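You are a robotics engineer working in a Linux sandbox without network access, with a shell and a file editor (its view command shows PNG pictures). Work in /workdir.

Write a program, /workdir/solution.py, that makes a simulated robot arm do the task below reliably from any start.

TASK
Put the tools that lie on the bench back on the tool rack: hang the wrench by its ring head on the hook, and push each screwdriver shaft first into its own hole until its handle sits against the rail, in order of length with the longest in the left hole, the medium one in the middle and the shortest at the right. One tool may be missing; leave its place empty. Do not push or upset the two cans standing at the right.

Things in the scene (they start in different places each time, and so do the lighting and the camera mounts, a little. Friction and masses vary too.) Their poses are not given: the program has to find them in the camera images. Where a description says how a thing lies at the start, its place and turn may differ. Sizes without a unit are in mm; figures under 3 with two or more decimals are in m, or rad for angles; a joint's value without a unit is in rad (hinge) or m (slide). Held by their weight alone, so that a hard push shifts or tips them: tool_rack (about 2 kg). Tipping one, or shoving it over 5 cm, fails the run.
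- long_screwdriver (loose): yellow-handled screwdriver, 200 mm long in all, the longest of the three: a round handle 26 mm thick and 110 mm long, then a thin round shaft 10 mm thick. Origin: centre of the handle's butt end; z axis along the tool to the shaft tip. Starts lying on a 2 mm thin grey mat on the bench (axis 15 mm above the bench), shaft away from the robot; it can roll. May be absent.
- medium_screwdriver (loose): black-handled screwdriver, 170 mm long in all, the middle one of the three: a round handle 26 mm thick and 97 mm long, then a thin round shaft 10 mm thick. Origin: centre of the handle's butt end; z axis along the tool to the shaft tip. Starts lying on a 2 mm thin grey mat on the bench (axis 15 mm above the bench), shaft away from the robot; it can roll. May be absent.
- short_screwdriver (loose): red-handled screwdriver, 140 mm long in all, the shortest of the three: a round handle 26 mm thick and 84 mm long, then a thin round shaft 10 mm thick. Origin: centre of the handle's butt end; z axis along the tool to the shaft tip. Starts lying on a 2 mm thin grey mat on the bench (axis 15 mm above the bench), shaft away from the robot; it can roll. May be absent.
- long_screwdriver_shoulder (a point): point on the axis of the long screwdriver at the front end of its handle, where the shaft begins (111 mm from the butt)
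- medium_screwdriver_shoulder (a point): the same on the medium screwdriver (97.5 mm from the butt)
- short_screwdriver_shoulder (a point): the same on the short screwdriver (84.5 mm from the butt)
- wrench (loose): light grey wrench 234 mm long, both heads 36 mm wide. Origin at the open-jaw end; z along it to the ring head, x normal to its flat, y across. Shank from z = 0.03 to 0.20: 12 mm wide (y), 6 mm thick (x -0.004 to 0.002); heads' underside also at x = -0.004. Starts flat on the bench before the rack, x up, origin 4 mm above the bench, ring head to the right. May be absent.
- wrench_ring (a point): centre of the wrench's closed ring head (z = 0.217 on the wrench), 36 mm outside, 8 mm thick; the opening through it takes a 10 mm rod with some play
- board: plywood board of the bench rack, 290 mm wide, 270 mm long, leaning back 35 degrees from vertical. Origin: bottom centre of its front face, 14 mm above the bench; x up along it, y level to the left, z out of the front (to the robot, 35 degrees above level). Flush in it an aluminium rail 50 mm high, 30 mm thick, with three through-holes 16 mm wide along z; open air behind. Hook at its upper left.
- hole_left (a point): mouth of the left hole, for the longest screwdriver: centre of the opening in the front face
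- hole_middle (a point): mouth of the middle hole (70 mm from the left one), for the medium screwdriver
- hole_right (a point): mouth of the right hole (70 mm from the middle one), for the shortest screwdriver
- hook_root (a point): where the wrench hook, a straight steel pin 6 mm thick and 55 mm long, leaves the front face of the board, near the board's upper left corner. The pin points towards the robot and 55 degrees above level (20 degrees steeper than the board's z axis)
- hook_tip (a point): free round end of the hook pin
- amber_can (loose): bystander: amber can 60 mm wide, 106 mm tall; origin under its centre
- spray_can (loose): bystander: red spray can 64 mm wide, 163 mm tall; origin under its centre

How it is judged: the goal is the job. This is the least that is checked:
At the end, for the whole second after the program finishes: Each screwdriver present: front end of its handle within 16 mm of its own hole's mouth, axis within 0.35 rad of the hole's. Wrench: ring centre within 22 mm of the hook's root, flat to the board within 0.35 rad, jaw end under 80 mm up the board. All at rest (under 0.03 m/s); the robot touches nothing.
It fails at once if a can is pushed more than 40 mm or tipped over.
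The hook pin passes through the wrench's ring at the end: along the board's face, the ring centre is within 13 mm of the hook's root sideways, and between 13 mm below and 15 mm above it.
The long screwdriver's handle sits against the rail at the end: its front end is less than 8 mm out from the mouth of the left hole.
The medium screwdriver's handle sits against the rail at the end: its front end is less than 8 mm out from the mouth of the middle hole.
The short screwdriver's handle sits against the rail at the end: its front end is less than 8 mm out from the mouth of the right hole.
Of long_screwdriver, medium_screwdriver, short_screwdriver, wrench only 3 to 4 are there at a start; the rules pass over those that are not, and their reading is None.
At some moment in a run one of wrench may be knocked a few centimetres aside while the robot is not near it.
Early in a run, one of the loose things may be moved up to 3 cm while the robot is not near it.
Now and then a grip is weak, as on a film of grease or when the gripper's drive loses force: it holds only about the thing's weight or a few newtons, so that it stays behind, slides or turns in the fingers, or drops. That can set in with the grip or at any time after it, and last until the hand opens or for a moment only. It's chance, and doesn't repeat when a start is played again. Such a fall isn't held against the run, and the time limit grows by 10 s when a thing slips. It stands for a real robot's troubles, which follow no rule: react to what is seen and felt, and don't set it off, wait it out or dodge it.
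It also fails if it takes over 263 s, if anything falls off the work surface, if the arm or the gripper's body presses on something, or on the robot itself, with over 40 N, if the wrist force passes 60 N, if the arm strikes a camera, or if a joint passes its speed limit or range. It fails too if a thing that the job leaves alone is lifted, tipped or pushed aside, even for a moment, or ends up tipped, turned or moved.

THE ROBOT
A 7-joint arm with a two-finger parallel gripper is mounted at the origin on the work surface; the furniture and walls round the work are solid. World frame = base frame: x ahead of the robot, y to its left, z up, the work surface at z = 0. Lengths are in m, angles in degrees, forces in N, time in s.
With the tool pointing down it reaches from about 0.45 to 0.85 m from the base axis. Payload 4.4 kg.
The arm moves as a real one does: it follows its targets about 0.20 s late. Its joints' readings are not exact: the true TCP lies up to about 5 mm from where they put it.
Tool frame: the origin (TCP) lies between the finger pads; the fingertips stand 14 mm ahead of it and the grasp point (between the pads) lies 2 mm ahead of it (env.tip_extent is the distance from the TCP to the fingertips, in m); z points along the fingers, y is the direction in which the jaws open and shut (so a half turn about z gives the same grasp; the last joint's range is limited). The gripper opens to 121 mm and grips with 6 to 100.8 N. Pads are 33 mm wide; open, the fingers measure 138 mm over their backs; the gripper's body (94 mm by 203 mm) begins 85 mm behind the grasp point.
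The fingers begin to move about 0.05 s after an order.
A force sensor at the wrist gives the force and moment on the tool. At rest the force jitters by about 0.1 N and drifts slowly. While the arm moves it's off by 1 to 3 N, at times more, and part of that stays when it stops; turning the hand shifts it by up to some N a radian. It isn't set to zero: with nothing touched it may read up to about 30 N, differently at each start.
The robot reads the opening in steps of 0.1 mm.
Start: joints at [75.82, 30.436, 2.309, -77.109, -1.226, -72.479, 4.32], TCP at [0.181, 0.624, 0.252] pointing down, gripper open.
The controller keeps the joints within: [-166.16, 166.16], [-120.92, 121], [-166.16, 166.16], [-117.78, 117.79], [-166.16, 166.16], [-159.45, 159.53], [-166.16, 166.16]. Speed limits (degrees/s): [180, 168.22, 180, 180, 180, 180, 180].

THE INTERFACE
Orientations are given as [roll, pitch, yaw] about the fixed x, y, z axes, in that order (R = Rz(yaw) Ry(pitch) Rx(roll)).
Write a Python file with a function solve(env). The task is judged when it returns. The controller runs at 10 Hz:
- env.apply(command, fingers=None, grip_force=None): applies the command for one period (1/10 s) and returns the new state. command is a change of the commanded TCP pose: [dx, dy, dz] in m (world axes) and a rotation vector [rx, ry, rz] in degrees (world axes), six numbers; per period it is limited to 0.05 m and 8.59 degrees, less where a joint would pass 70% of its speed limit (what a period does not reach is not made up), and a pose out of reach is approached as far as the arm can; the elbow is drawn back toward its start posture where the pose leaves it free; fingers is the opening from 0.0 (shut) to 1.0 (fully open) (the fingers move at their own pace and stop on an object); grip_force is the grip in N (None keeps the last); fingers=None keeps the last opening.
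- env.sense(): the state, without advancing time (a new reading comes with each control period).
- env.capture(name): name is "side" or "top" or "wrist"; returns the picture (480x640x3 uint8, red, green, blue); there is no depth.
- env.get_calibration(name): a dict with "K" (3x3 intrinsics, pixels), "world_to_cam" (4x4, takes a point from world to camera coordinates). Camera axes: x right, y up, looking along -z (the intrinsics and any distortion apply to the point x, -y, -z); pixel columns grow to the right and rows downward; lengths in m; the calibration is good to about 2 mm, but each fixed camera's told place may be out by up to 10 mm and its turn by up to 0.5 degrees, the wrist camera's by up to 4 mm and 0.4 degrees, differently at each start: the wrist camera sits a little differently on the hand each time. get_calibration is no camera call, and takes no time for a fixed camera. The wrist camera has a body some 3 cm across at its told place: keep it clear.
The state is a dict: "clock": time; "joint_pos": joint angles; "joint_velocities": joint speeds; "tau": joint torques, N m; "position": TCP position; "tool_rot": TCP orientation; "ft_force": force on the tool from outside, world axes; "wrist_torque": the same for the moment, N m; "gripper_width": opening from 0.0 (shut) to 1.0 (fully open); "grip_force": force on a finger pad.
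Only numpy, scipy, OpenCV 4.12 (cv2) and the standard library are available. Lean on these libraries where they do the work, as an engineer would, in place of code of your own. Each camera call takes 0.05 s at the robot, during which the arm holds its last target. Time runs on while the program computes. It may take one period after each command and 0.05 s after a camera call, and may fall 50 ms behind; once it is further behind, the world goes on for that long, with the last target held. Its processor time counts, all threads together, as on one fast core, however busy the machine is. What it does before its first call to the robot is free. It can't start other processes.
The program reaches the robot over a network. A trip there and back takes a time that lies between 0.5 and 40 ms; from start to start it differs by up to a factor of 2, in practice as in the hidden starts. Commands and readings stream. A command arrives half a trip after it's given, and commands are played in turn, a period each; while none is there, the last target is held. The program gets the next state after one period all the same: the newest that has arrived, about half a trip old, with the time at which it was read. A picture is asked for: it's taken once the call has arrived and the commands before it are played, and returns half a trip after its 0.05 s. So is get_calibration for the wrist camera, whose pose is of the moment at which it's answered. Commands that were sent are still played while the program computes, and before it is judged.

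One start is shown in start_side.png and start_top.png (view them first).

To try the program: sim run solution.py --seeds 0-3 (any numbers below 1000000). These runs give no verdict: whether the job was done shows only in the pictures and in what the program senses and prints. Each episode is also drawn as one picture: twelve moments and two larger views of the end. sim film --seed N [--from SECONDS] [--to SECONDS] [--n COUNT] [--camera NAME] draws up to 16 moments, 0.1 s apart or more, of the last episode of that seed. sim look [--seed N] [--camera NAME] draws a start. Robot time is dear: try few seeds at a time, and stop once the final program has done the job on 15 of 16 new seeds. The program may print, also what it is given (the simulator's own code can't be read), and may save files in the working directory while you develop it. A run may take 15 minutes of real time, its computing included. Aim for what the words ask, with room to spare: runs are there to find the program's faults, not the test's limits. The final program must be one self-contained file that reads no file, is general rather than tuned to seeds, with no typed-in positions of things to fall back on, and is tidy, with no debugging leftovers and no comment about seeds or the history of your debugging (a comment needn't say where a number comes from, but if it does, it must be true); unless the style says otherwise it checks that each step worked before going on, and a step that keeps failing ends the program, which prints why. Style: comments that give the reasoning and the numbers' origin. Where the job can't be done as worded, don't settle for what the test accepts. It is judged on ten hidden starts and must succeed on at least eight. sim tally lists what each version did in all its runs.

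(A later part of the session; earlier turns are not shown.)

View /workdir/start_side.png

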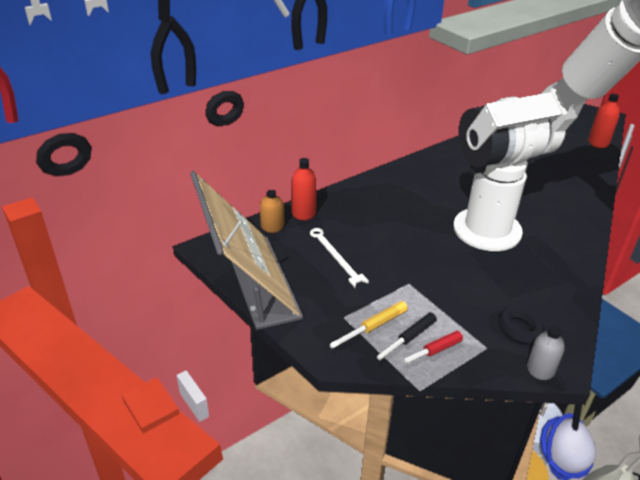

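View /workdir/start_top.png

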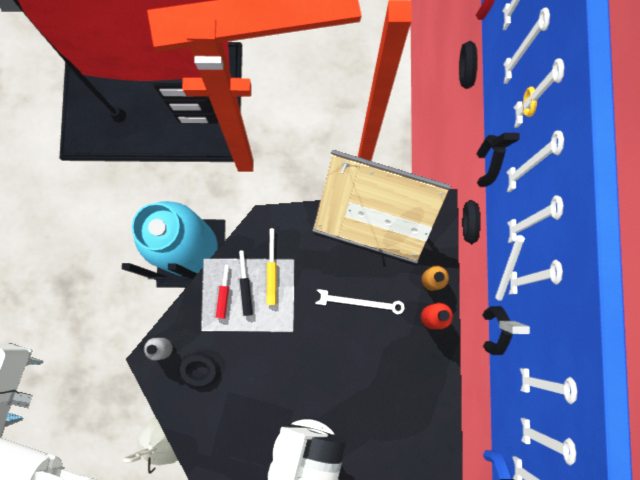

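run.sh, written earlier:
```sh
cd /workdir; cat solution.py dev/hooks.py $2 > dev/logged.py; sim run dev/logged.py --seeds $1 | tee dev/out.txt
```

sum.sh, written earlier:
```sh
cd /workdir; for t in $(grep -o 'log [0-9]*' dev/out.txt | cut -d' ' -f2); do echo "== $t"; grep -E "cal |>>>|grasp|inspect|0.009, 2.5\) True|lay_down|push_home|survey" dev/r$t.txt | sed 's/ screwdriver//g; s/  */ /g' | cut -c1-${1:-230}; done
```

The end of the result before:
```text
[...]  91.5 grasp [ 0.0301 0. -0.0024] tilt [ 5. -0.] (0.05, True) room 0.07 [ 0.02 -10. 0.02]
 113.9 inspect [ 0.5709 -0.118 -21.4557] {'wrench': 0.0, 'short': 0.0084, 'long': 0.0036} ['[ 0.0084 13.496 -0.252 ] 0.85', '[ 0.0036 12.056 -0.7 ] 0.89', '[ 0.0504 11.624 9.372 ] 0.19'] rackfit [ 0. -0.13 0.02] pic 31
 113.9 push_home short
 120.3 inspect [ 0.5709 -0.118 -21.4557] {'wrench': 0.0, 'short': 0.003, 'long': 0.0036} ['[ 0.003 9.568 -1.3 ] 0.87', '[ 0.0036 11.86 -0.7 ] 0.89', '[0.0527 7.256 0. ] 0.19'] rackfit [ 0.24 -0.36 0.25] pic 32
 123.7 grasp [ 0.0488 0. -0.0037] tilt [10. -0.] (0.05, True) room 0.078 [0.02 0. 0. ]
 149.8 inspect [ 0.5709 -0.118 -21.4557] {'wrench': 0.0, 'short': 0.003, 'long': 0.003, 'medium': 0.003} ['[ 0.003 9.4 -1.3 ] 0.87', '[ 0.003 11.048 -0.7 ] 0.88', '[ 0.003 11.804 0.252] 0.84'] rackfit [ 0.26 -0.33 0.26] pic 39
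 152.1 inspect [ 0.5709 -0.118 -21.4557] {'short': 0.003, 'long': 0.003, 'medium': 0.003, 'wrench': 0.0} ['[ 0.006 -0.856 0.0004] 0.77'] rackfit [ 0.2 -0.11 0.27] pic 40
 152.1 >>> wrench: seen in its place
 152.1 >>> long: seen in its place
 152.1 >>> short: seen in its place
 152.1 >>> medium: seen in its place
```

```bash
cd /workdir; awk '$1>50&&$1<64 || $1>150' dev/r1598.txt | cut -c1-170; for t in 6686 3674 666; do echo; awk '/pick long/{f=1} /pick short/{f=0} f' dev/r$t.txt | grep -E "fine|feel|hold"| cut -c1-150; done; grep -h -A3 "close" dev/r*.txt | grep -c . ; python3 dev/show.py 1598 15 16 17 666_16 666_19 666_21 6686_16 6686_19 3674_12; python3 -c "
import pickle,numpy as np
np.set_printoptions(precision=4,suppress=True,linewidth=170)
R=pickle.load(open('dev/d/1598.pkl','rb'))
for s in R['states']:
    if 160.5<s['clock']: print(round(s['clock'],2),s['position'],s['tool_rot'].round(2),s['target'][2,3].round(4),s['ft_force'].round(1),round(s['gripper_width']*121,1),round(s['grip_force']),s['ctx'])
"
```

View /workdir/dev/m.png

```text
  51.1    close [ 0.3253  0.2592  0.013   1.64    0.     -0.    ] pic 15
  51.1    grasp [ 0.091   0.     -0.0048] tilt [15. -0.] (0.05, np.True_) room 0.027 [ 0.0114 22.      0.02  ]
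  56.2    feel (0.025, 4.0) False left mm [-0.1  0.3 -0.5] peakF [-0.9  0.1  0.2] end [ 0.3  0.1 -0.2] fold 0.423
  58.1    feel (0.005, 2.2) True left mm [-0.3  0.4 -7.3] peakF [-2.1  0.2  8.3] end [-0.4  0.8  1.7] fold 0.422
  59.1       fine [ 0.18 -0.   -0.6   1.19]
  60.8    hold [ -0.6837 -12.4816] 0.14 w 0.0251 80 pic 17 [  73.   40.  -42. -117.   40.  -25.    4.]
  62.5    feel (0.03, 8.0) False left mm [-0.1  0.  -0.9] peakF [0.7 0.3 1.3] end [0.3 0.1 1.3] fold 0.423
  63.0 >>> long screwdriver, attempt 1: it turned far in the fingers
  63.0 recover
 153.6    close [ 0.3261  0.2595  0.013   1.      0.     -0.    ] pic 42
 153.6    grasp [ 0.091   0.     -0.0048] tilt [15. -0.] (0.05, np.True_) room 0.036 [ 0.0114 22.      0.02  ]
 158.6    feel (0.025, 4.0) False left mm [-0.2  0.3 -0.5] peakF [-0.4  0.3 -0.6] end [-0.4 -0.  -0.1] fold 0.424
 160.5    feel (0.005, 2.2) True left mm [-0.4  0.4 -7.3] peakF [-1.4  0.7  8.1] end [0.1 1.  1.6] fold 0.423
 161.5       fine [-0.08 -0.    0.31  0.81]
 163.2    hold [-0.4246 -1.544 ] 0.16 w 0.0251 80 pic 44 [  73.   40.  -41. -117.   39.  -25.    5.]

  60.6    feel (0.025, 4.0) False left mm [-0.1  0.2 -0.4] peakF [-0.2 -0.7  0.3] end [ 0.2 -0.3 -0.1] fold 0.417
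  62.5    feel (0.005, 2.2) True left mm [-0.4  0.8 -7.3] peakF [-2.8  1.8 14. ] end [-0.4  1.3  1.3] fold 0.416
  63.5       fine [-0.94  0.   -0.24  0.  ]
  65.1    hold [0.684  0.9664] 0.6 w 0.0251 80 pic 17 [  62.   41.  -46. -116.   43.  -37.    3.]
  65.1       fine [ 0.03  0.8  -0.23  0.  ]
  70.6    hold [ 0.4104 -3.6464] 0.63 w 0.0251 80 pic 18 [ -5.  32.  -5. -88.   8. -84.  11.]
  70.6       fine [ 0.2  -2.96 -0.18  0.  ]
  73.0    hold [ 0.1674 -2.5136] 0.65 w 0.0251 80 pic 19 [ -8.  30.  -1. -90.   6. -84.  13.]
  73.0       fine [ 0.21 -2.27 -0.1   0.  ]
  74.2    hold [ 0.     -0.4864] 0.65 w 0.0251 80 pic 20 [ -9.  32.   1. -88.   6. -86.  14.]
  74.2       fine [-0.09 -0.42 -0.14  0.  ]
  76.2    feel (0.009, 2.5) True left mm [ 7.3 -3.1 -5.3] peakF [-5.1  2.   4.9] end [-1.   0.6  0.8] fold 0.676
  77.4    hold [ 0.1296 -0.9136] 0.66 w 0.0251 80 pic 21 [-10.  32.   3. -88.   5. -86.  14.]
  77.4       fine [ 0.06 -0.25 -0.16  0.  ]
  80.0    feel (0.009, 2.5) False left mm [ 0.2 -0.  -0.3] peakF [ 0.4 -0.   0.8] end [0.1 0.3 0.2] fold 0.685
  80.2    hold [0.1944 0.2736] 0.6 w 0.0251 80 pic 22 [-11.  35.   4. -85.   5. -87.  14.]
  82.3    feel (0.035, 4.0) False left mm [ 0.4 -0.  -0.7] peakF [ 0.5 -0.9  0.6] end [-0.  -0.1  0.1] fold 0.725
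  89.9    feel (0.012, 4.0) True left mm [ 0.7 -0.6 -1.1] peakF [-5.5  2.3  3.6] end [-3.8  1.4  2.1] fold 0.613

  32.2    feel (0.025, 4.0) False left mm [-0.1  0.3 -0.3] peakF [ 0.1 -0.6  0. ] end [-0.1  0.1 -0.2] fold 0.432
  34.1    feel (0.005, 2.2) True left mm [-0.3  0.3 -7. ] peakF [-0.   1.1 11.5] end [-0.1  1.   1.4] fold 0.431
  35.1       fine [-1.31  0.   -0.05 -0.  ]
  36.8    hold [ 0.    -0.384] 0.55 w 0.0251 80 pic 11 [  41.   37.  -37. -115.   32.  -44.  -18.]
  36.8       fine [ 0.43  0.16 -0.03 -0.  ]
  42.1    hold [-0.188  8.   ] 0.57 w 0.025 80 pic 12 [-18.  37.   1. -85.  13. -94.  -1.]
  42.1       fine [ 2.89  7.53 -0.05 -0.  ]
  44.5    hold [-0.188  8.   ] 0.57 w 0.025 80 pic 13 [-20.  35.   5. -86.  12. -94.   0.]
  44.5       fine [ 2.88  7.63 -0.05  0.  ]
  48.2    hold [0.4392 0.5008] 0.67 w 0.025 80 pic 14 [ -9.  31.   2. -90.   2. -86.   7.]
  48.2       fine [ 0.05  0.16 -0.08 -0.  ]
  50.2    feel (0.009, 2.5) True left mm [ 7.6 -2.  -5. ] peakF [-5.   1.3  5. ] end [-2.1  0.2  1.9] fold 0.665
  51.5    hold [0.4392 0.7168] 0.68 w 0.025 80 pic 15 [ -9.  31.   2. -91.   3. -86.   7.]
  51.5       fine [ 0.04  0.42 -0.08 -0.  ]
  54.1    feel (0.009, 2.5) False left mm [ 0.2  0.  -0.3] peakF [-0.6 -0.2  0.3] end [-0.2 -0.2  0.2] fold 0.674
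  54.3    hold [0.3456 0.5904] 0.67 w 0.025 80 pic 16 [-10.  34.   2. -87.   2. -87.   7.]
  56.8    feel (0.035, 4.0) False left mm [ 0.5  0.1 -0.7] peakF [ 0.2  0.7 -0.4] end [ 0.   0.2 -0.3] fold 0.724
  58.7    feel (0.007, 2.5) True left mm [ 0.4  0.4 -1.8] peakF [-3.5  1.   4.2] end [-1.6  0.2  1. ] fold 0.729

  56.8    feel (0.025, 4.0) False left mm [-0.1  0.1 -0.4] peakF [0.2 0.5 0.7] end [ 0.3 -0.2  0.2] fold 0.42
  58.5    feel (0.005, 2.2) True left mm [-0.6  1.2 -7.7] peakF [-1.3  1.1  8.7] end [-0.1  0.5 -0.5] fold 0.419
  59.5       fine [-0.3  -0.    0.22 -0.  ]
  61.2    hold [-0.1944  0.7408] 0.55 w 0.0251 80 pic 17 [  61.   39.  -43. -116.   42.  -36.  -15.]
  61.2       fine [-0.08 -0.45  0.22 -0.  ]
  66.8    hold [ 0.324 -1.856] 0.64 w 0.0251 80 pic 18 [-19.  33.   1. -89.  22. -83.   1.]
  66.8       fine [-0.04  1.75  0.27 -0.  ]
  69.2    hold [ 0.3195 -1.9136] 0.63 w 0.0251 80 pic 19 [-22.  32.   6. -90.  20. -82.   3.]
  69.2       fine [-0.02  1.6   0.28 -0.  ]
  70.3    hold [ 0.1944 -2.4752] 0.62 w 0.0251 80 pic 20 [-23.  31.   7. -91.  20. -80.   3.]
  70.3       fine [-0.05  0.64  0.29 -0.  ]
  73.0    feel (0.009, 2.5) True left mm [ 5.5 -1.9 -3.7] peakF [-4.   1.4  3.9] end [ 0.5 -0.   0.3] fold 0.656
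  74.3    hold [ 0.2547 -2.9568] 0.63 w 0.0251 80 pic 21 [-24.  31.   8. -91.  19. -80.   4.]
  74.3       fine [ 0.02  0.55  0.3  -0.  ]
  76.8    feel (0.009, 2.5) True left mm [ 4.5 -1.6 -3.7] peakF [-3.7  1.   3.3] end [-0.1  0.1 -0.1] fold 0.66
  78.1    hold [ 0.2547 -2.9264] 0.62 w 0.0251 80 pic 22 [-24.  31.   9. -91.  19. -80.   4.]
  78.1       fine [ 0.01  0.61  0.3  -0.  ]
  80.7    feel (0.009, 2.5) False left mm [ 0.1  0.  -0.3] peakF [-0.4  0.2  0.7] end [-0.3 -0.1  0.3] fold 0.657
  81.0    hold [ 0.1899 -3.4   ] 0.61 w 0.0251 80 pic 23 [-24.  34.   9. -89.  19. -79.   4.]
  83.5    feel (0.035, 4.0) False left mm [ 0.4 -0.1 -0.7] peakF [0.4 0.4 0.7] end [0.4 0.4 0.7] fold 0.71
  84.7    feel (0.007, 2.5) False left mm [ 0.   0.2 -0.7] peakF [-0.5 -0.1 -0.5] end [-0.2  0.3  0.3] fold 0.714
89
160.58 [0.4153 0.2615 0.0167] [179.36 -14.59   2.01] 0.0202 [-11.1   0.8  -2. ] 49.9 1 pick
160.68 [0.4153 0.2615 0.0168] [179.35 -14.59   2.03] 0.0205 [-11.1   0.8  -2.7] 49.9 0 pick
160.78 [0.4153 0.2614 0.0169] [179.33 -14.59   2.05] 0.0207 [-10.8   0.6  -3. ] 49.9 0 pick
160.88 [0.4153 0.2613 0.0171] [179.31 -14.59   2.06] 0.0209 [-10.7   0.2  -3.3] 50.0 0 pick
160.98 [0.4154 0.2612 0.0172] [179.3  -14.59   2.06] 0.0209 [-10.8  -0.   -3.4] 48.8 0 pick
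161.08 [0.4154 0.2613 0.0173] [179.29 -14.59   2.07] 0.0209 [-10.7   0.2  -3.4] 36.0 0 pick
161.18 [0.4154 0.2613 0.0174] [179.29 -14.59   2.06] 0.0209 [-10.8  -0.   -3.9] 25.1 80 pick
161.28 [0.4153 0.2614 0.0174] [179.31 -14.58   2.07] 0.0209 [-10.7   0.1  -4.4] 25.1 80 pick
161.49 [0.4154 0.2615 0.0176] [179.33 -14.59   2.06] 0.0209 [-10.7  -0.   -4.2] 25.1 80 pick/look
161.59 [0.4154 0.2616 0.0177] [179.34 -14.6    2.06] 0.0227 [-10.9  -0.1  -4.2] 25.1 80 pick
161.69 [0.4153 0.2616 0.0182] [179.34 -14.59   2.06] 0.0269 [-10.6  -0.2  -4.3] 25.1 80 pick
161.79 [0.4153 0.2616 0.02  ] [179.33 -14.58   2.06] 0.031 [-10.5   0.3  -4.5] 25.1 80 pick
161.89 [0.4155 0.2615 0.0235] [179.34 -14.6    2.05] 0.0329 [-11.    0.4  -4.8] 25.1 80 pick
161.99 [0.4157 0.2617 0.0269] [179.36 -14.64   2.05] 0.0374 [-10.6   0.2  -4.6] 25.1 80 pick
162.09 [0.4152 0.2617 0.03  ] [179.35 -14.62   2.05] 0.0474 [-10.8   0.1  -4.5] 25.1 80 pick
162.19 [0.4137 0.2615 0.0351] [179.32 -14.57   2.05] 0.0573 [-10.8   0.6  -4.8] 25.1 80 pick
162.29 [0.4118 0.2614 0.0434] [179.32 -14.59   2.05] 0.0618 [-10.5  -0.1  -4.9] 25.1 80 pick
162.39 [0.41   0.2617 0.0517] [179.37 -14.67   2.07] 0.0618 [-11.1   0.1  -3.1] 25.1 80 pick
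162.49 [0.4088 0.2621 0.0566] [179.41 -14.7    2.09] 0.0618 [-10.8  -0.1  -3.3] 25.1 80 pick
162.59 [0.4079 0.2621 0.058 ] [179.38 -14.65   2.11] 0.0618 [-10.8   0.4  -3.9] 25.1 80 pick
162.69 [0.4076 0.2619 0.0582] [179.35 -14.6    2.09] 0.0618 [-11.    0.4  -4.4] 25.1 80 pick
162.79 [0.4076 0.2615 0.0584] [179.33 -14.59   2.07] 0.0618 [-10.7   0.4  -4.1] 25.1 80 pick
162.89 [0.4077 0.2614 0.0584] [179.33 -14.59   2.05] 0.0618 [-10.8   0.2  -4.4] 25.1 80 pick
162.99 [0.4077 0.2613 0.0585] [179.32 -14.6    2.04] 0.0618 [-10.7   0.   -4.3] 25.1 80 pick
163.2 [0.4077 0.2615 0.0586] [179.34 -14.61   2.05] 0.0616 [-10.7   0.2  -4.4] 25.1 80 pick/look
163.3 [0.4077 0.2615 0.0587] [179.34 -14.61   2.06] 0.0616 [-10.8  -0.   -4.4] 25.8 6 pick
163.4 [0.4077 0.2615 0.0587] [179.34 -14.61   2.06] 0.0587 [-10.8   0.2  -4.4] 25.8 6 pick/feel
163.5 [0.4078 0.2615 0.0586] [179.34 -14.61   2.1 ] 0.0558 [-11.3  -0.2  -3.8] 25.8 6 pick/feel
163.6 [0.4087 0.262  0.057 ] [179.39 -14.69   2.1 ] 0.0529 [-10.9   0.6  -3.1] 8.3 0 pick/feel
163.7 [0.4094 0.2624 0.0541] [179.4  -14.69   2.11] 0.05 [-10.5   0.8  -3.9] 1.0 0 pick/feel
163.8 [0.4098 0.2622 0.0508] [179.37 -14.66   2.1 ] 0.0471 [-10.6  -0.   -3.8] 0.5 0 pick/feel
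163.9 [0.4102 0.2618 0.0477] [179.34 -14.64   2.07] 0.0442 [-10.5  -0.3  -3.6] 0.5 0 pick/feel
164.0 [0.4108 0.2617 0.0447] [179.33 -14.64   2.06] 0.0413 [-11.2   0.7  -3.1] 0.5 0 pick/feel
164.1 [0.4114 0.2616 0.0418] [179.33 -14.64   2.05] 0.0384 [-12.    0.4  -0.1] 0.5 2 pick/feel
164.2 [0.412  0.2616 0.0402] [179.39 -14.64   2.01] 0.0355 [-29.8   2.7  54.1] 0.5 28 pick/feel
```

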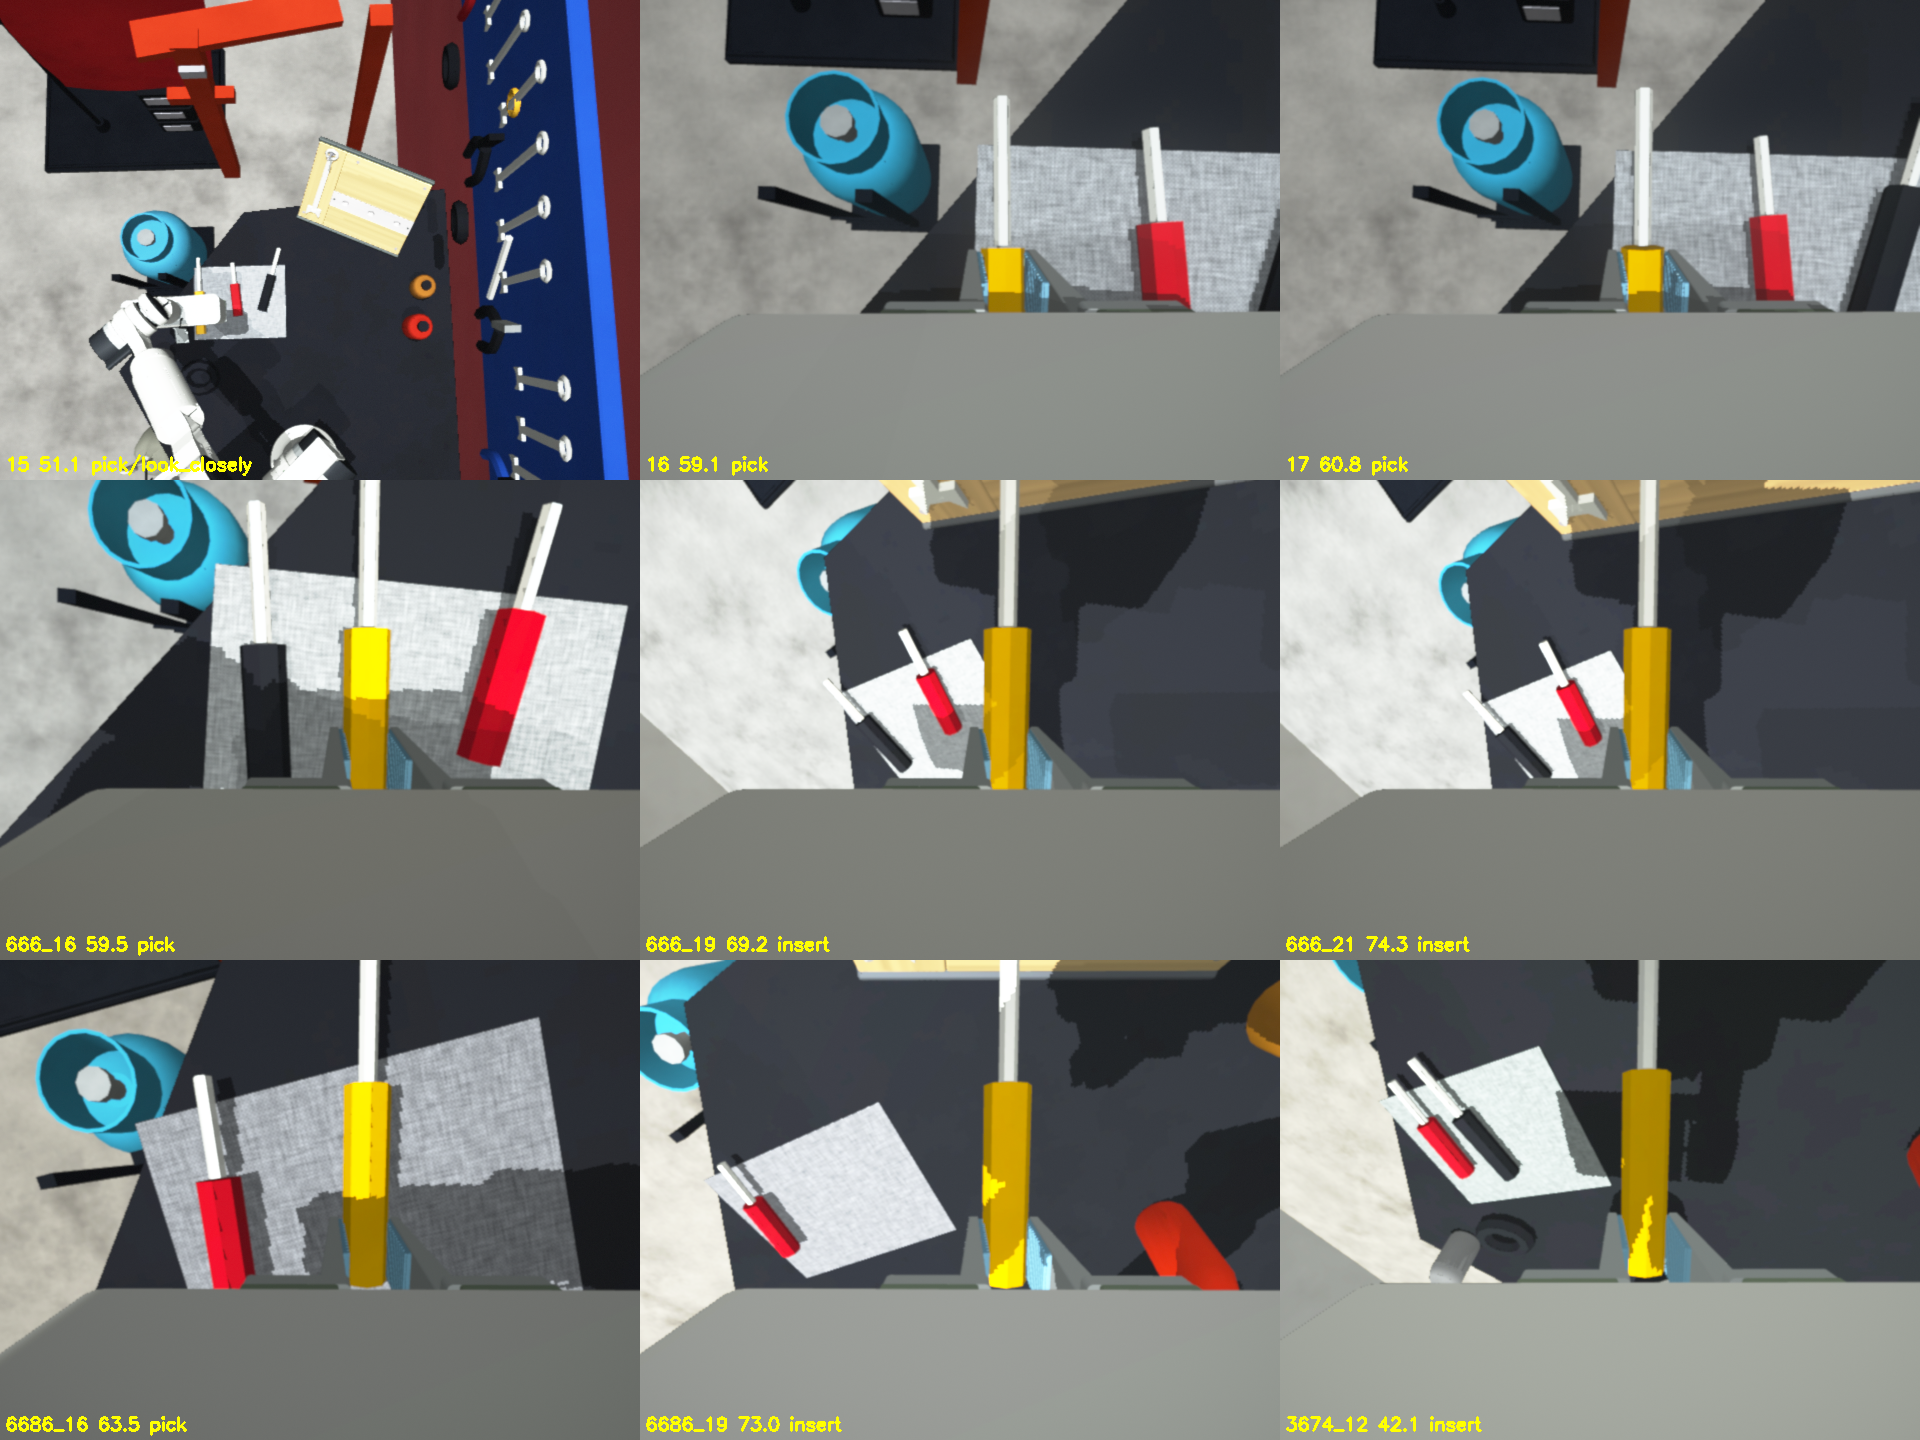

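```bash
cd /workdir; PYTHONPATH=dev python3 - <<'E'
from ed import *
with Ed() as e:
    e.r("FIRM_GRIP, LIGHT_GRIP = 80.0, 6.0","""FIRM_GRIP, LIGHT_GRIP = 80.0, 30.0  # in the light grip a tool is still held, but can be turned
# The arm is stiff (some 20 N/mm, measured) and late: whatever may meet the bench, or a tool that
# lies on it, must do so slowly to stay well under the wrist's 60 N.
TOUCH_SPEED, WARY_SPEED = 0.005, 0.012""")
    e.r('''def outline(tool):
    """A tool's outline in parts: weight, contrast layer, layer that must fill it, probes."""''','''def outline(tool, start=0.0):
    """A tool's outline in parts: weight, contrast layer, layer that must fill it, probes.

    Handle or shank are probed from start onwards, as the fingers may cover what lies behind.
    """''')
    e.r("sides(0.04, 0.19, 0.006)","sides(np.clip(start, 0.04, 0.16), 0.19, 0.006)")
    e.r("""    return [(0.35, tool.colour, fill, sides(0.006, tool.handle""","""    start = np.clip(start, 0.006, tool.handle - 0.02)
    return [(0.35, tool.colour, fill, sides(start, tool.handle""")
    e.r("""        return np.mean([match(view, outline(self.held), transform(pose, origins), axes @ pose[:3, :3].T)
""","""        parts = outline(self.held, pivot + 0.022)
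        return np.mean([match(view, parts, transform(pose, origins), axes @ pose[:3, :3].T)
""")
    e.r("        self.camera_place = mount[:3, 3]\n","        self.mount = mount  # of the wrist camera\n")
    e.r("(self.camera_place, (0.015,) * 3)","(self.mount[:3, 3], (0.015,) * 3)")
    e.r("scene.camera_place, arm.target = arm.mount[:3, 3], arm.pose","scene.mount, arm.target = arm.mount, arm.pose")
    e.r("""it is let go 20 mm early, when even the shortest shaft is
            # through the rail, and pushed the rest of the way.""","""it is let go early, with its shaft already through the
            # rail, and pushed the rest of the way.""")
    e.r("for out in (0.0, 0.02)]","for out in (0.0, 0.02, 0.035, 0.05)\n                       if out + HOLE_DEPTH < tool.length - tool.handle]")
    e.r("- 0.35 * p[2], default","- 0.03 * np.sqrt(p[2]), default")
    e.r("np.linspace(tool.handle / 2, 0.018, 5).tolist() + [tool.handle - 0.02]","np.linspace(0.56 * tool.handle, 0.018, 6).tolist() + [tool.handle - 0.025]")
    e.between("                        plain = flat and","                        options.append((merit",'''                        plain = flat and not roll and not flip and self.in_sight(tool, grasp)
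                        at_rack, angle, out = self.plan_placing(tool, grasp) if plain else (0, 0, 0)
                        direct = at_rack > LEAST_ROOM
                        at_rack -= 0.0005 * angle if tool is WRENCH else 0.03 * np.sqrt(out)
                        merit = (min(room, AMPLE_ROOM) + (at_rack if direct else -0.015)
                                 - 0.0008 * i - 0.0006 * j - 0.005 * k)
''')
    e.r("    def plan_grasp",'''    def in_sight(self, tool, grasp):
        """Whether the wrist camera sees enough of the held tool to tell if it shifts."""
        tip = transform(inverse(grasp @ self.mount), (tool.length, 0, 0))
        bare = (tool.handle or tool.length) - grasp[0, 3]
        return tip[1] < -0.61 * tip[2] and bare > 0.035  # the picture ends at a slope of 0.65

    def plan_grasp''')
    e.r("self.travel(hand(2 * tool.height + 0.012), 0.001)","self.travel(hand(2 * tool.height + 0.008), 0.001)")
    e.r("arm.feel(hand(0.007), 0.025, 4.0)","arm.feel(hand(0.0055), WARY_SPEED, 4.0) and direct")
    e.r(" The arm is stiff: this speed makes up to 20 N (measured).","")
    e.r("hand(-0.005), 0.005, 2.2","hand(-0.005), TOUCH_SPEED, 2.2")
    e.r("""        arm.move(shift(z=0.012) @ arm.target, 0.04)
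        arm.move(arm.target @ shift(z=-0.03), 0.08)
""","""        arm.move(shift(*(-0.022 * pose[:3, 2])) @ arm.target, 0.04)
""")
    e.r("""  # put it straight back; in a light grip the bench levels it
                arm.fingers(0.0, LIGHT_GRIP)
                arm.feel(shift(z=0.003) @ gripping, 0.03, 8.0)""","""  # put it straight back
                arm.feel(shift(z=0.002) @ gripping, WARY_SPEED, 6.0)""")
    e.r("        del scene.lying[tool]\n        return direct","        del scene.lying[tool]\n        arm.move(shift(z=0.025) @ arm.target, 0.08)  # above its neighbours\n        return direct")
    e.r("""        baseline = np.array(self.state["ft_force"])  # the sensor's zero is arbitrary
""","""        baseline = np.array(self.state["ft_force"])  # the sensor's zero is arbitrary
        opening = self.opening
""")
    e.r("""            if np.linalg.norm(self.state["ft_force"] - baseline) > limit:
""","""            dropped = self.opening < min(0.004, opening - 0.004)  # it may now be in the way
            if dropped or np.linalg.norm(self.state["ft_force"] - baseline) > limit:
""")
    e.r("arm.feel(standing, 0.02, 2.5)","arm.feel(standing, WARY_SPEED, 2.5)")
    e.between("                arm.feel(shift(*(behind","        self.let_go()\n        middle","""                pose = shift(*(behind * forward[:2]), max(lever * np.sin(angle), 0.015)) @ hand
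                arm.feel(pose, 0.04, 10.0)  # the tool gives way in the fingers, so this can be brisk
                if not self.still_holding():
                    break
        if self.still_holding():
            arm.feel(hand, WARY_SPEED, 4.0)
""")
    e.r("arm.feel(hand(shaft - 0.008), 0.009, 2.5)","arm.feel(hand(shaft - 0.007), 0.008, 2.2)")
    e.r("FULL_SAG) @ grasp, 0.012, 4.0)","FULL_SAG) @ grasp, 0.010, 3.0)")
E
sed -i 's/0.009, 2.5/0.008, 2.2/' dev/sum.sh; sed -i 's/_MAXFAIL=3/_MAXFAIL=5/' dev/hooks.py
cat > dev/inject.py <<'E'
# test-only faults: first grip of each tool is spoiled in a chosen phase
import random as _rnd
_solve2=solve
def solve(env):
    rng=_rnd.Random(_z.crc32(np.asarray(env.get_calibration('top')['world_to_cam']).tobytes()))
    plan={t:(rng.choice(_MODES),rng.uniform(*_WHEN)) for t in rng.sample(TOOLS,2)};st={}
    class W:
        def __getattr__(s,n): return getattr(env,n)
        def apply(s,c,fingers=None,grip_force=None):
            t=_J and _J[0].held
            if t in plan and ('insert' in _ctx or 'hang' in _ctx):
                st[t]=st.get(t,0)+.1
                if st[t]>plan[t][1]:
                    m=plan.pop(t)[0];print('INJECT',t.name,m,round(st[t],1))
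                    if m=='drop': fingers=(t.width+.005)/FULL_OPENING;st['close']=5
                    else: grip_force=6;st['firm']=m
            if st.get('close'):
                st['close']-=1
                if not st['close']: fingers=0.
            if st.get('firm'):
                st['firm']-=1
                if not st['firm']: grip_force=80
            return env.apply(c,fingers,grip_force)
    _solve2(W())
_MODES=['drop'];_WHEN=(2,7)
E
rm dev/d/* dev/r[0-9]*; bash dev/run.sh 4-6 dev/inject.py; bash dev/sum.sh 200
```

```text
seed 4: ran (217.98 s, 4.67 s of it while the program computed)
  peaks (forces smoothed over 0.04 s; joint_speed as a share of its limit): {'wrist_N': 21.42, 'joint_speed': 0.55}
  printed:
    [39] INJECT wrench drop 2.7
    [40] wrench, attempt 1: it slipped out of the grip
    [103] short screwdriver, attempt 1: the grip is weak
    [119] INJECT short screwdriver drop 3.4
    [121] short screwdriver, attempt 2: it slipped out of the grip
    [217] wrench: seen in its place
    [217] long screwdriver: seen in its place
    [217] short screwdriver: seen in its place
    [217] medium screwdriver: seen in its place
    log 1598 weak [39.1, 39.4, 39.7, 40.0, 40.3, 99.0, 99.3, 99.6, 99.9, 100.3, 100.6, 100.9, 101.2, 101.5, 101.8, 102.1, 118.9, 119.2, 119.5, 119.8, 120.1, 120.4, 120.7, 121.0, 121.3, 121.6, 121.9, 122.2, 122.5, 122.8, 123.1, 204.2, 204.5, 204.8, 205.1, 205.4, 205.8, 206.2, 206.4, 206.8, 207.1, 207.3, 207.7, 207.9, 208.2, 208.7, 209.0, 209.3, 209.6, 209.9, 210.2, 210.5, 210.8, 211.1, 211.4, 211.7, 212.0]
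seed 5: ran (236.17 s, 4.47 s of it while the program computed)
  peaks (forces smoothed over 0.04 s; joint_speed as a share of its limit): {'wrist_N': 24.71, 'joint_speed': 0.68}
  printed:
    [39] INJECT wrench drop 2.5
    [41] wrench, attempt 1: it slipped out of the grip
    [124] INJECT short screwdriver drop 2.4
    [127] short screwdriver, attempt 1: it slipped out of the grip
    [173] short screwdriver, attempt 3: the grip is weak
    [235] wrench: seen in its place
    [235] long screwdriver: seen in its place
    [235] short screwdriver: seen in its place
    [235] medium screwdriver: seen in its place
    log 666 weak [38.8, 39.1, 39.4, 39.7, 40.0, 40.3, 40.6, 40.9, 41.2, 41.5, 41.8, 124.0, 124.3, 124.7, 125.0, 125.2, 125.5, 125.8, 126.2, 126.5, 126.8, 127.0, 127.3, 127.7, 128.0, 128.2, 128.6, 128.8, 169.1, 169.4, 169.7, 170.0, 170.4, 170.8, 171.1, 171.3, 171.7, 171.9, 172.2]
seed 6: ran (221.08 s, 6.42 s of it while the program computed)
  peaks (forces smoothed over 0.04 s; joint_speed as a share of its limit): {'wrist_N': 16.09, 'joint_speed': 0.6}
  printed:
    [44] INJECT wrench drop 6.4
    [47] wrench, attempt 1: the ring does not go over the pin
    [59] wrench, attempt 2: the wrist camera does not find it
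    [72] wrench, attempt 3: the wrist camera does not find it
    [166] INJECT medium screwdriver drop 4.4
    [168] medium screwdriver, attempt 1: it slipped out of the grip
    [193] medium screwdriver, attempt 2: the grip is weak
    [219] wrench, attempt 4: there is no room or reach to grip it
    [219] dev abort
    log 8541 weak [44.3, 44.6, 44.9, 45.2, 45.5, 45.8, 46.1, 46.4, 46.7, 47.0, 47.3, 166.3, 166.6, 166.9, 167.2, 167.5, 167.8, 168.1, 168.4, 168.7, 169.0, 169.3, 169.6, 169.9, 188.8, 189.1, 189.4, 189.7, 190.0, 190.3, 190.6, 190.9, 191.2, 191.5, 191.8]
seed 4 drawn, picture: /workdir/pics/film_14_4.png
seed 5 drawn, picture: /workdir/pics/film_14_5.png
seed 6 drawn, picture: /workdir/pics/film_14_6.png
3 run
== 1598
 0.0 survey {'wren': array([ 0.408, -0.019, -87.856, 0. ]), 'long': array([0.327, 0.248, 1.528, 0. ]), 'shor': array([0.362, 0.167, 5.144, 0. ]), 'medi': array([ 0.373, 0.105, -16.184, 0. ])} [[0.316,
 18.4 cal [ 0.5735 -0.132 -23.6559] [ 0. -0.37 -0.23 -0.16 0.33 0.28 0.43] [ 0.073 -0.0236 -0.2004]
 23.1 survey {'wren': array([ 0.419, -0.024, -87.856, 0. ]), 'long': array([0.329, 0.258, 2.432, 0. ]), 'shor': array([0.373, 0.162, 5.144, 0. ]), 'medi': array([ 0.384, 0.099, -16.184, 0. ])} [[0.328
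 27.8 grasp [ 0.105 0. -0.0127] tilt [-10. -0.] (0.036000000000000004, True) room 0.05 [ 0.02 10. 0.011]
 39.0 >>> INJECT wrench drop 2.7
 40.1 >>> wrench, attempt 1: it slipped out of the grip
 45.8 survey {'long': array([0.328, 0.258, 2.288, 0. ]), 'shor': array([0.373, 0.161, 5.144, 0. ]), 'medi': array([ 0.384, 0.099, -16.184, 0. ])} [[0.327, -0.294, 0.163], [0.429, -0.317, 0.125], [0.26
 51.6 inspect [ 0.5735 -0.132 -23.6559] {'wrench': 0.0} ['[ 0.004 -1. -0.0004] 0.75'] rackfit [ 0.21 0.5 -0.4 ] pic 13
 54.1 grasp [ 0.0622 0. -0.0024] tilt [ 5. -0.] (0.05, True) room 0.022 [0.02 0. 0.05]
 78.0 inspect [ 0.5738 -0.1315 -24.0875] {'wrench': 0.0, 'long': 0.0324} ['[ 0.0324 10.044 -0.42 ] 0.88', '[ 0.052 14.628 -3.552] 0.21', '[ -0.0039 3.256 -10.744 ] 0.00'] rackfit [ 0.27 0.53 -0.43] pi
 78.0 push_home long
 88.1 inspect [ 0.5738 -0.1315 -24.0875] {'wrench': 0.0, 'long': 0.002} ['[ 0.002 15.3 -1.3 ] 0.89', '[ 0.054 10.7 -4. ] 0.21', '[ -0.0039 3.256 -10.744 ] 0.00'] rackfit [ 0.06 -0.02 -0.01] pic 21
 90.4 grasp [ 0.0356 0. -0.0024] tilt [ 5. -0.] (0.05, np.True_) room 0.019 [ 0.0185 -10. 0.02 ]
 102.8 >>> short, attempt 1: the grip is weak
 105.4 grasp [ 0.0356 0. -0.0024] tilt [ 5. -0.] (0.05, np.True_) room 0.019 [ 0.0185 -10. 0.02 ]
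 118.8 >>> INJECT short drop 3.4
 121.3 >>> short, attempt 2: it slipped out of the grip
 129.2 survey {'shor': array([ 0.371, -0.165, -20.856, 0. ]), 'medi': array([ 0.384, 0.1 , -16.184, 0. ])} [[0.327, -0.294, 0.163], [0.429, -0.316, 0.125], [0.267, 0.36, 0.125]] -0.398
 134.6 grasp [ 0.0473 -0.0013 -0.0075] tilt [ 5. -10.] (0.05, False) room 0.008 [0.0132 0. 0.02 ]
 144.6 lay_down
 155.6 grasp [ 0.0473 0. -0.0024] tilt [ 5. -0.] (0.05, np.True_) room 0.082 [0.0166 0. 0. ]
 179.6 feel (0.008, 2.2) True left mm [ 5.7 -1. -4. ] peakF [-3.5 2. 3.4] end [-0.6 0.3 0.3] fold 0.72
 189.6 inspect [ 0.5738 -0.1315 -24.0875] {'wrench': 0.0, 'long': 0.0028, 'medium': 0.004} ['[ 0.0028 14.936 -1.3 ] 0.89', '[ 0.004 11.748 0. ] 0.71', '[ -0.0039 3.256 -10.744 ] 0.00'] rackfit [ 0.03 
 191.7 grasp [ 0.0239 0. -0.0048] tilt [15. -0.] (0.05, True) room 0.086 [ 0.02 -10. 0. ]
 215.1 inspect [ 0.5738 -0.1315 -24.0875] {'wrench': 0.0, 'long': 0.0034, 'medium': 0.0036, 'short': 0.0036} ['[ 0.0034 11.3 -0.952 ] 0.89', '[ 0.0036 11.048 0. ] 0.72', '[ 0.0036 11.092 0.42 ] 0.86']
 216.6 inspect [ 0.5738 -0.1315 -24.0875] {'long': 0.0034, 'medium': 0.0036, 'short': 0.0036, 'wrench': 0.0} ['[ 0.005 -0.76 0.0004] 0.76'] rackfit [-0.16 0.22 0.1 ] pic 51
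 216.6 >>> wrench: seen in its place
 216.6 >>> long: seen in its place
 216.6 >>> short: seen in its place
 216.6 >>> medium: seen in its place
== 666
 0.0 survey {'wren': array([ 0.421, -0.003, -80.384, 0. ]), 'long': array([0.361, 0.179, 5.544, 0. ]), 'shor': array([ 0.403, 0.119, -8.24 , 0. ]), 'medi': array([0.362, 0.235, 6.712, 0. ])} [[0.39, -
 18.4 cal [ 0.5683 -0.1186 -20.2924] [ 0. -0.34 -0.23 -0.12 0.3 0.25 0.1 ] [ 0.0717 -0.0242 -0.1989]
 23.1 survey {'wren': array([ 0.486, -0.015, -86.456, 0. ]), 'long': array([0.363, 0.178, 5.168, 0. ]), 'shor': array([ 0.406, 0.117, -7.808, 0. ]), 'medi': array([0.365, 0.233, 6.712, 0. ])} [[0.393,
 28.5 grasp [ 0.12 0. -0.0127] tilt [10. -0.] (0.036000000000000004, True) room 0.017 [ 0.02 24. 0.011]
 38.7 >>> INJECT wrench drop 2.5
 41.5 >>> wrench, attempt 1: it slipped out of the grip
 47.5 survey {'wren': array([ 0.288, 0.068, -23. , 0. ]), 'long': array([0.364, 0.177, 5.544, 0. ]), 'shor': array([ 0.406, 0.117, -8.24 , 0. ]), 'medi': array([0.365, 0.233, 6.712, 0. ])} [[0.393, -0
 52.4 grasp [ 0.105 0. -0.0127] tilt [-10. -0.] (0.036000000000000004, True) room 0.053 [ 0.02 10. 0.011]
 72.8 inspect [ 0.5683 -0.1186 -20.2924] {'wrench': 0.0} ['[0.0033 0.144 0. ] 0.76'] rackfit [ 0.53 0.09 -0.29] pic 18
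 75.3 grasp [ 0.0622 0. -0.0024] tilt [ 5. -0.] (0.036, True) room 0.016 [0.02 0. 0.05]
 98.8 inspect [ 0.5683 -0.1186 -20.2924] {'wrench': 0.0, 'long': 0.031} ['[ 0.031 13.256 -1.58 ] 0.89', '[0.0516 8.208 0. ] 0.18', '[ -0.0039 3.256 -10.744 ] 0.00'] rackfit [ 0.41 0.16 -0.32] pic 25
 98.8 push_home long
 107.7 inspect [ 0.5691 -0.1184 -20.7028] {'wrench': 0.0, 'long': 0.002} ['[ 0.002 17.652 -2. ] 0.89', '[0.0522 8.656 0.42 ] 0.19', '[ -0.0039 3.256 -10.744 ] 0.00'] rackfit [ 0.75 0.15 -0.41] pic 26
 110.8 grasp [ 0.0473 0. -0.0037] tilt [10. -0.] (0.05, True) room 0.067 [ 0.02 -10. 0.02]
 123.8 >>> INJECT short drop 2.4
 127.2 >>> short, attempt 1: it slipped out of the grip
 135.1 survey {'shor': array([ 0.355, -0.158, -17.216, 0. ]), 'medi': array([0.365, 0.233, 6.712, 0. ])} [[0.393, -0.305, 0.125], [0.307, -0.32, 0.163], [0.216, 0.344, 0.125]] -0.399
 140.6 grasp [ 0.0473 -0.0011 -0.0062] tilt [ 0. -10.] (0.05, False) room 0.01 [0.0075 0. 0.02 ]
 149.3 lay_down
 161.1 grasp [ 0.0415 0. -0.0048] tilt [15. -0.] (0.05, np.True_) room 0.064 [ 0.0199 -10. 0. ]
 172.9 >>> short, attempt 3: the grip is weak
 179.8 grasp [ 0.0473 0. -0.0037] tilt [10. -0.] (0.05, True) room 0.079 [0.02 0. 0. ]
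 206.3 inspect [ 0.5691 -0.1184 -20.7028] {'wrench': 0.0, 'long': 0.0024, 'medium': 0.0036} ['[ 0.0024 14.18 -1.3 ] 0.89', '[ 0.0036 10.656 0. ] 0.84', '[ -0.0039 3.256 -10.744 ] 0.00'] rackfit [0.06 
 209.6 grasp [ 0.0415 0. -0.0048] tilt [15. -0.] (0.05, np.True_) room 0.063 [ 0.0199 -10. 0. ]
 234.8 inspect [ 0.5691 -0.1184 -20.7028] {'wrench': 0.0, 'long': 0.0028, 'medium': 0.0036, 'short': 0.003} ['[ 0.0028 13.676 -1.3 ] 0.89', '[ 0.0036 12.336 0.252 ] 0.85', '[ 0.003 10.7 0.252] 0.88'] 
 234.8 >>> wrench: seen in its place
 234.8 >>> long: seen in its place
 234.8 >>> short: seen in its place
 234.8 >>> medium: seen in its place
== 8541
 0.0 survey {'wren': array([ 0.432, -0.018, -101.36 , 0. ]), 'long': array([ 0.37 , 0.188, 10.456, 0. ]), 'shor': array([ 0.342, 0.24 , 10.976, 0. ]), 'medi': array([ 0.387, 0.099, 24. , 0. ])} [[0.30
 18.8 cal [ 0.5583 -0.1389 -18.8099] [ 0. -0.3 -0.18 -0.04 0.29 0.21 0.24] [ 0.0743 -0.0247 -0.1945]
 23.4 survey {'wren': array([ 0.433, 0.025, -102.216, 0. ]), 'long': array([ 0.369, 0.191, 10.088, 0. ]), 'shor': array([ 0.34 , 0.242, 10.976, 0. ]), 'medi': array([ 0.384, 0.1 , 24.856, 0. ])} [[0.3
 28.3 grasp [ 0.105 0. -0.0127] tilt [-10. -0.] (0.036000000000000004, True) room 0.083 [ 0.02 10. 0.011]
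 44.2 >>> INJECT wrench drop 6.4
 46.6 >>> wrench, attempt 1: the ring does not go over the pin
 53.0 survey {'wren': array([ 0.728, -0.083, 163.024, -55. ]), 'long': array([0.368, 0.191, 9.944, 0. ]), 'shor': array([ 0.34 , 0.242, 10.976, 0. ]), 'medi': array([ 0.385, 0.101, 24.4 , 0. ])} [[0.3
 58.7 >>> wrench, attempt 2: the wrist camera does not find it
 65.8 survey {'wren': array([ 0.728, -0.083, 163.024, -55. ]), 'long': array([0.368, 0.191, 9.8 , 0. ]), 'shor': array([ 0.34 , 0.242, 10.976, 0. ]), 'medi': array([ 0.384, 0.1 , 24.76 , 0. ])} [[0.30
 71.5 >>> wrench, attempt 3: the wrist camera does not find it
 78.5 survey {'wren': array([ 0.728, -0.083, 163.312, -55. ]), 'long': array([ 0.368, 0.191, 10.088, 0. ]), 'shor': array([ 0.34 , 0.242, 10.976, 0. ]), 'medi': array([ 0.384, 0.1 , 24.456, 0. ])} [[0
 82.4 grasp [ 0.0622 0. -0.0037] tilt [10. -0.] (0.036, True) room 0.015 [0.02 0. 0.035]
 106.9 inspect [ 0.5583 -0.1389 -18.8099] {'long': 0.0174} ['[ 0.0174 12.768 -1.468 ] 0.89', '[ -0.0039 3.256 -10.744 ] 0.00', '[ 0.057 5.3 -6.6 ] 0.21'] rackfit [ 0.46 0.2 -0.35] pic 27
 106.9 push_home long
 114.2 inspect [ 0.5583 -0.1389 -18.8099] {'long': 0.002} ['[ 0.002 14.7 -2. ] 0.89', '[ -0.0039 3.256 -10.744 ] 0.00', '[0.055 8.208 0.252] 0.22'] rackfit [ 0.56 0.22 -0.37] pic 28
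 117.8 grasp [ 0.0239 0. -0.0024] tilt [ 5. -0.] (0.05, True) room 0.053 [ 0.02 -18. 0.02]
 141.9 inspect [ 0.5583 -0.1389 -18.8099] {'long': 0.0024, 'short': 0.012} ['[ 0.0024 14.476 -1.748 ] 0.89', '[ 0.012 12.6 1.3 ] 0.89', '[0.054 8.7 0.7 ] 0.22'] rackfit [ 0.5 0.19 -0.36] pic 35
 141.9 push_home short
 148.6 inspect [ 0.5583 -0.1389 -18.8099] {'long': 0.002, 'short': 0.0024} ['[ 0.002 13.748 -1.552] 0.89', '[ 0.0024 13.748 2. ] 0.85', '[0.054 7.944 0.42 ] 0.22'] rackfit [ 0.77 -0.29 -0.08] pic 36
 151.7 grasp [ 0.0473 0. -0.0024] tilt [ 5. -0.] (0.05, True) room 0.094 [0.02 0. 0.02]
 166.0 >>> INJECT medium drop 4.4
 168.3 >>> medium, attempt 1: it slipped out of the grip
 176.1 survey {'wren': array([ 0.728, -0.083, 163.544, -55. ]), 'medi': array([ 0.326, -0.102, -16.888, 0. ])} [[0.301, -0.287, 0.163], [0.453, -0.341, 0.125], [0.206, 0.357, 0.125]] -0.4
 181.4 grasp [ 0.0546 0. -0.0024] tilt [-5. -0.] (0.05, np.False_) room 0.048 [0.002 0. 0.02 ]
 192.5 >>> medium, attempt 2: the grip is weak
 195.3 grasp [ 0.0546 0. -0.0024] tilt [-5. -0.] (0.05, np.False_) room 0.048 [0.002 0. 0.02 ]
 204.2 lay_down
 219.3 >>> wrench, attempt 4: there is no room or reach to grip it
 219.3 >>> dev abort
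```

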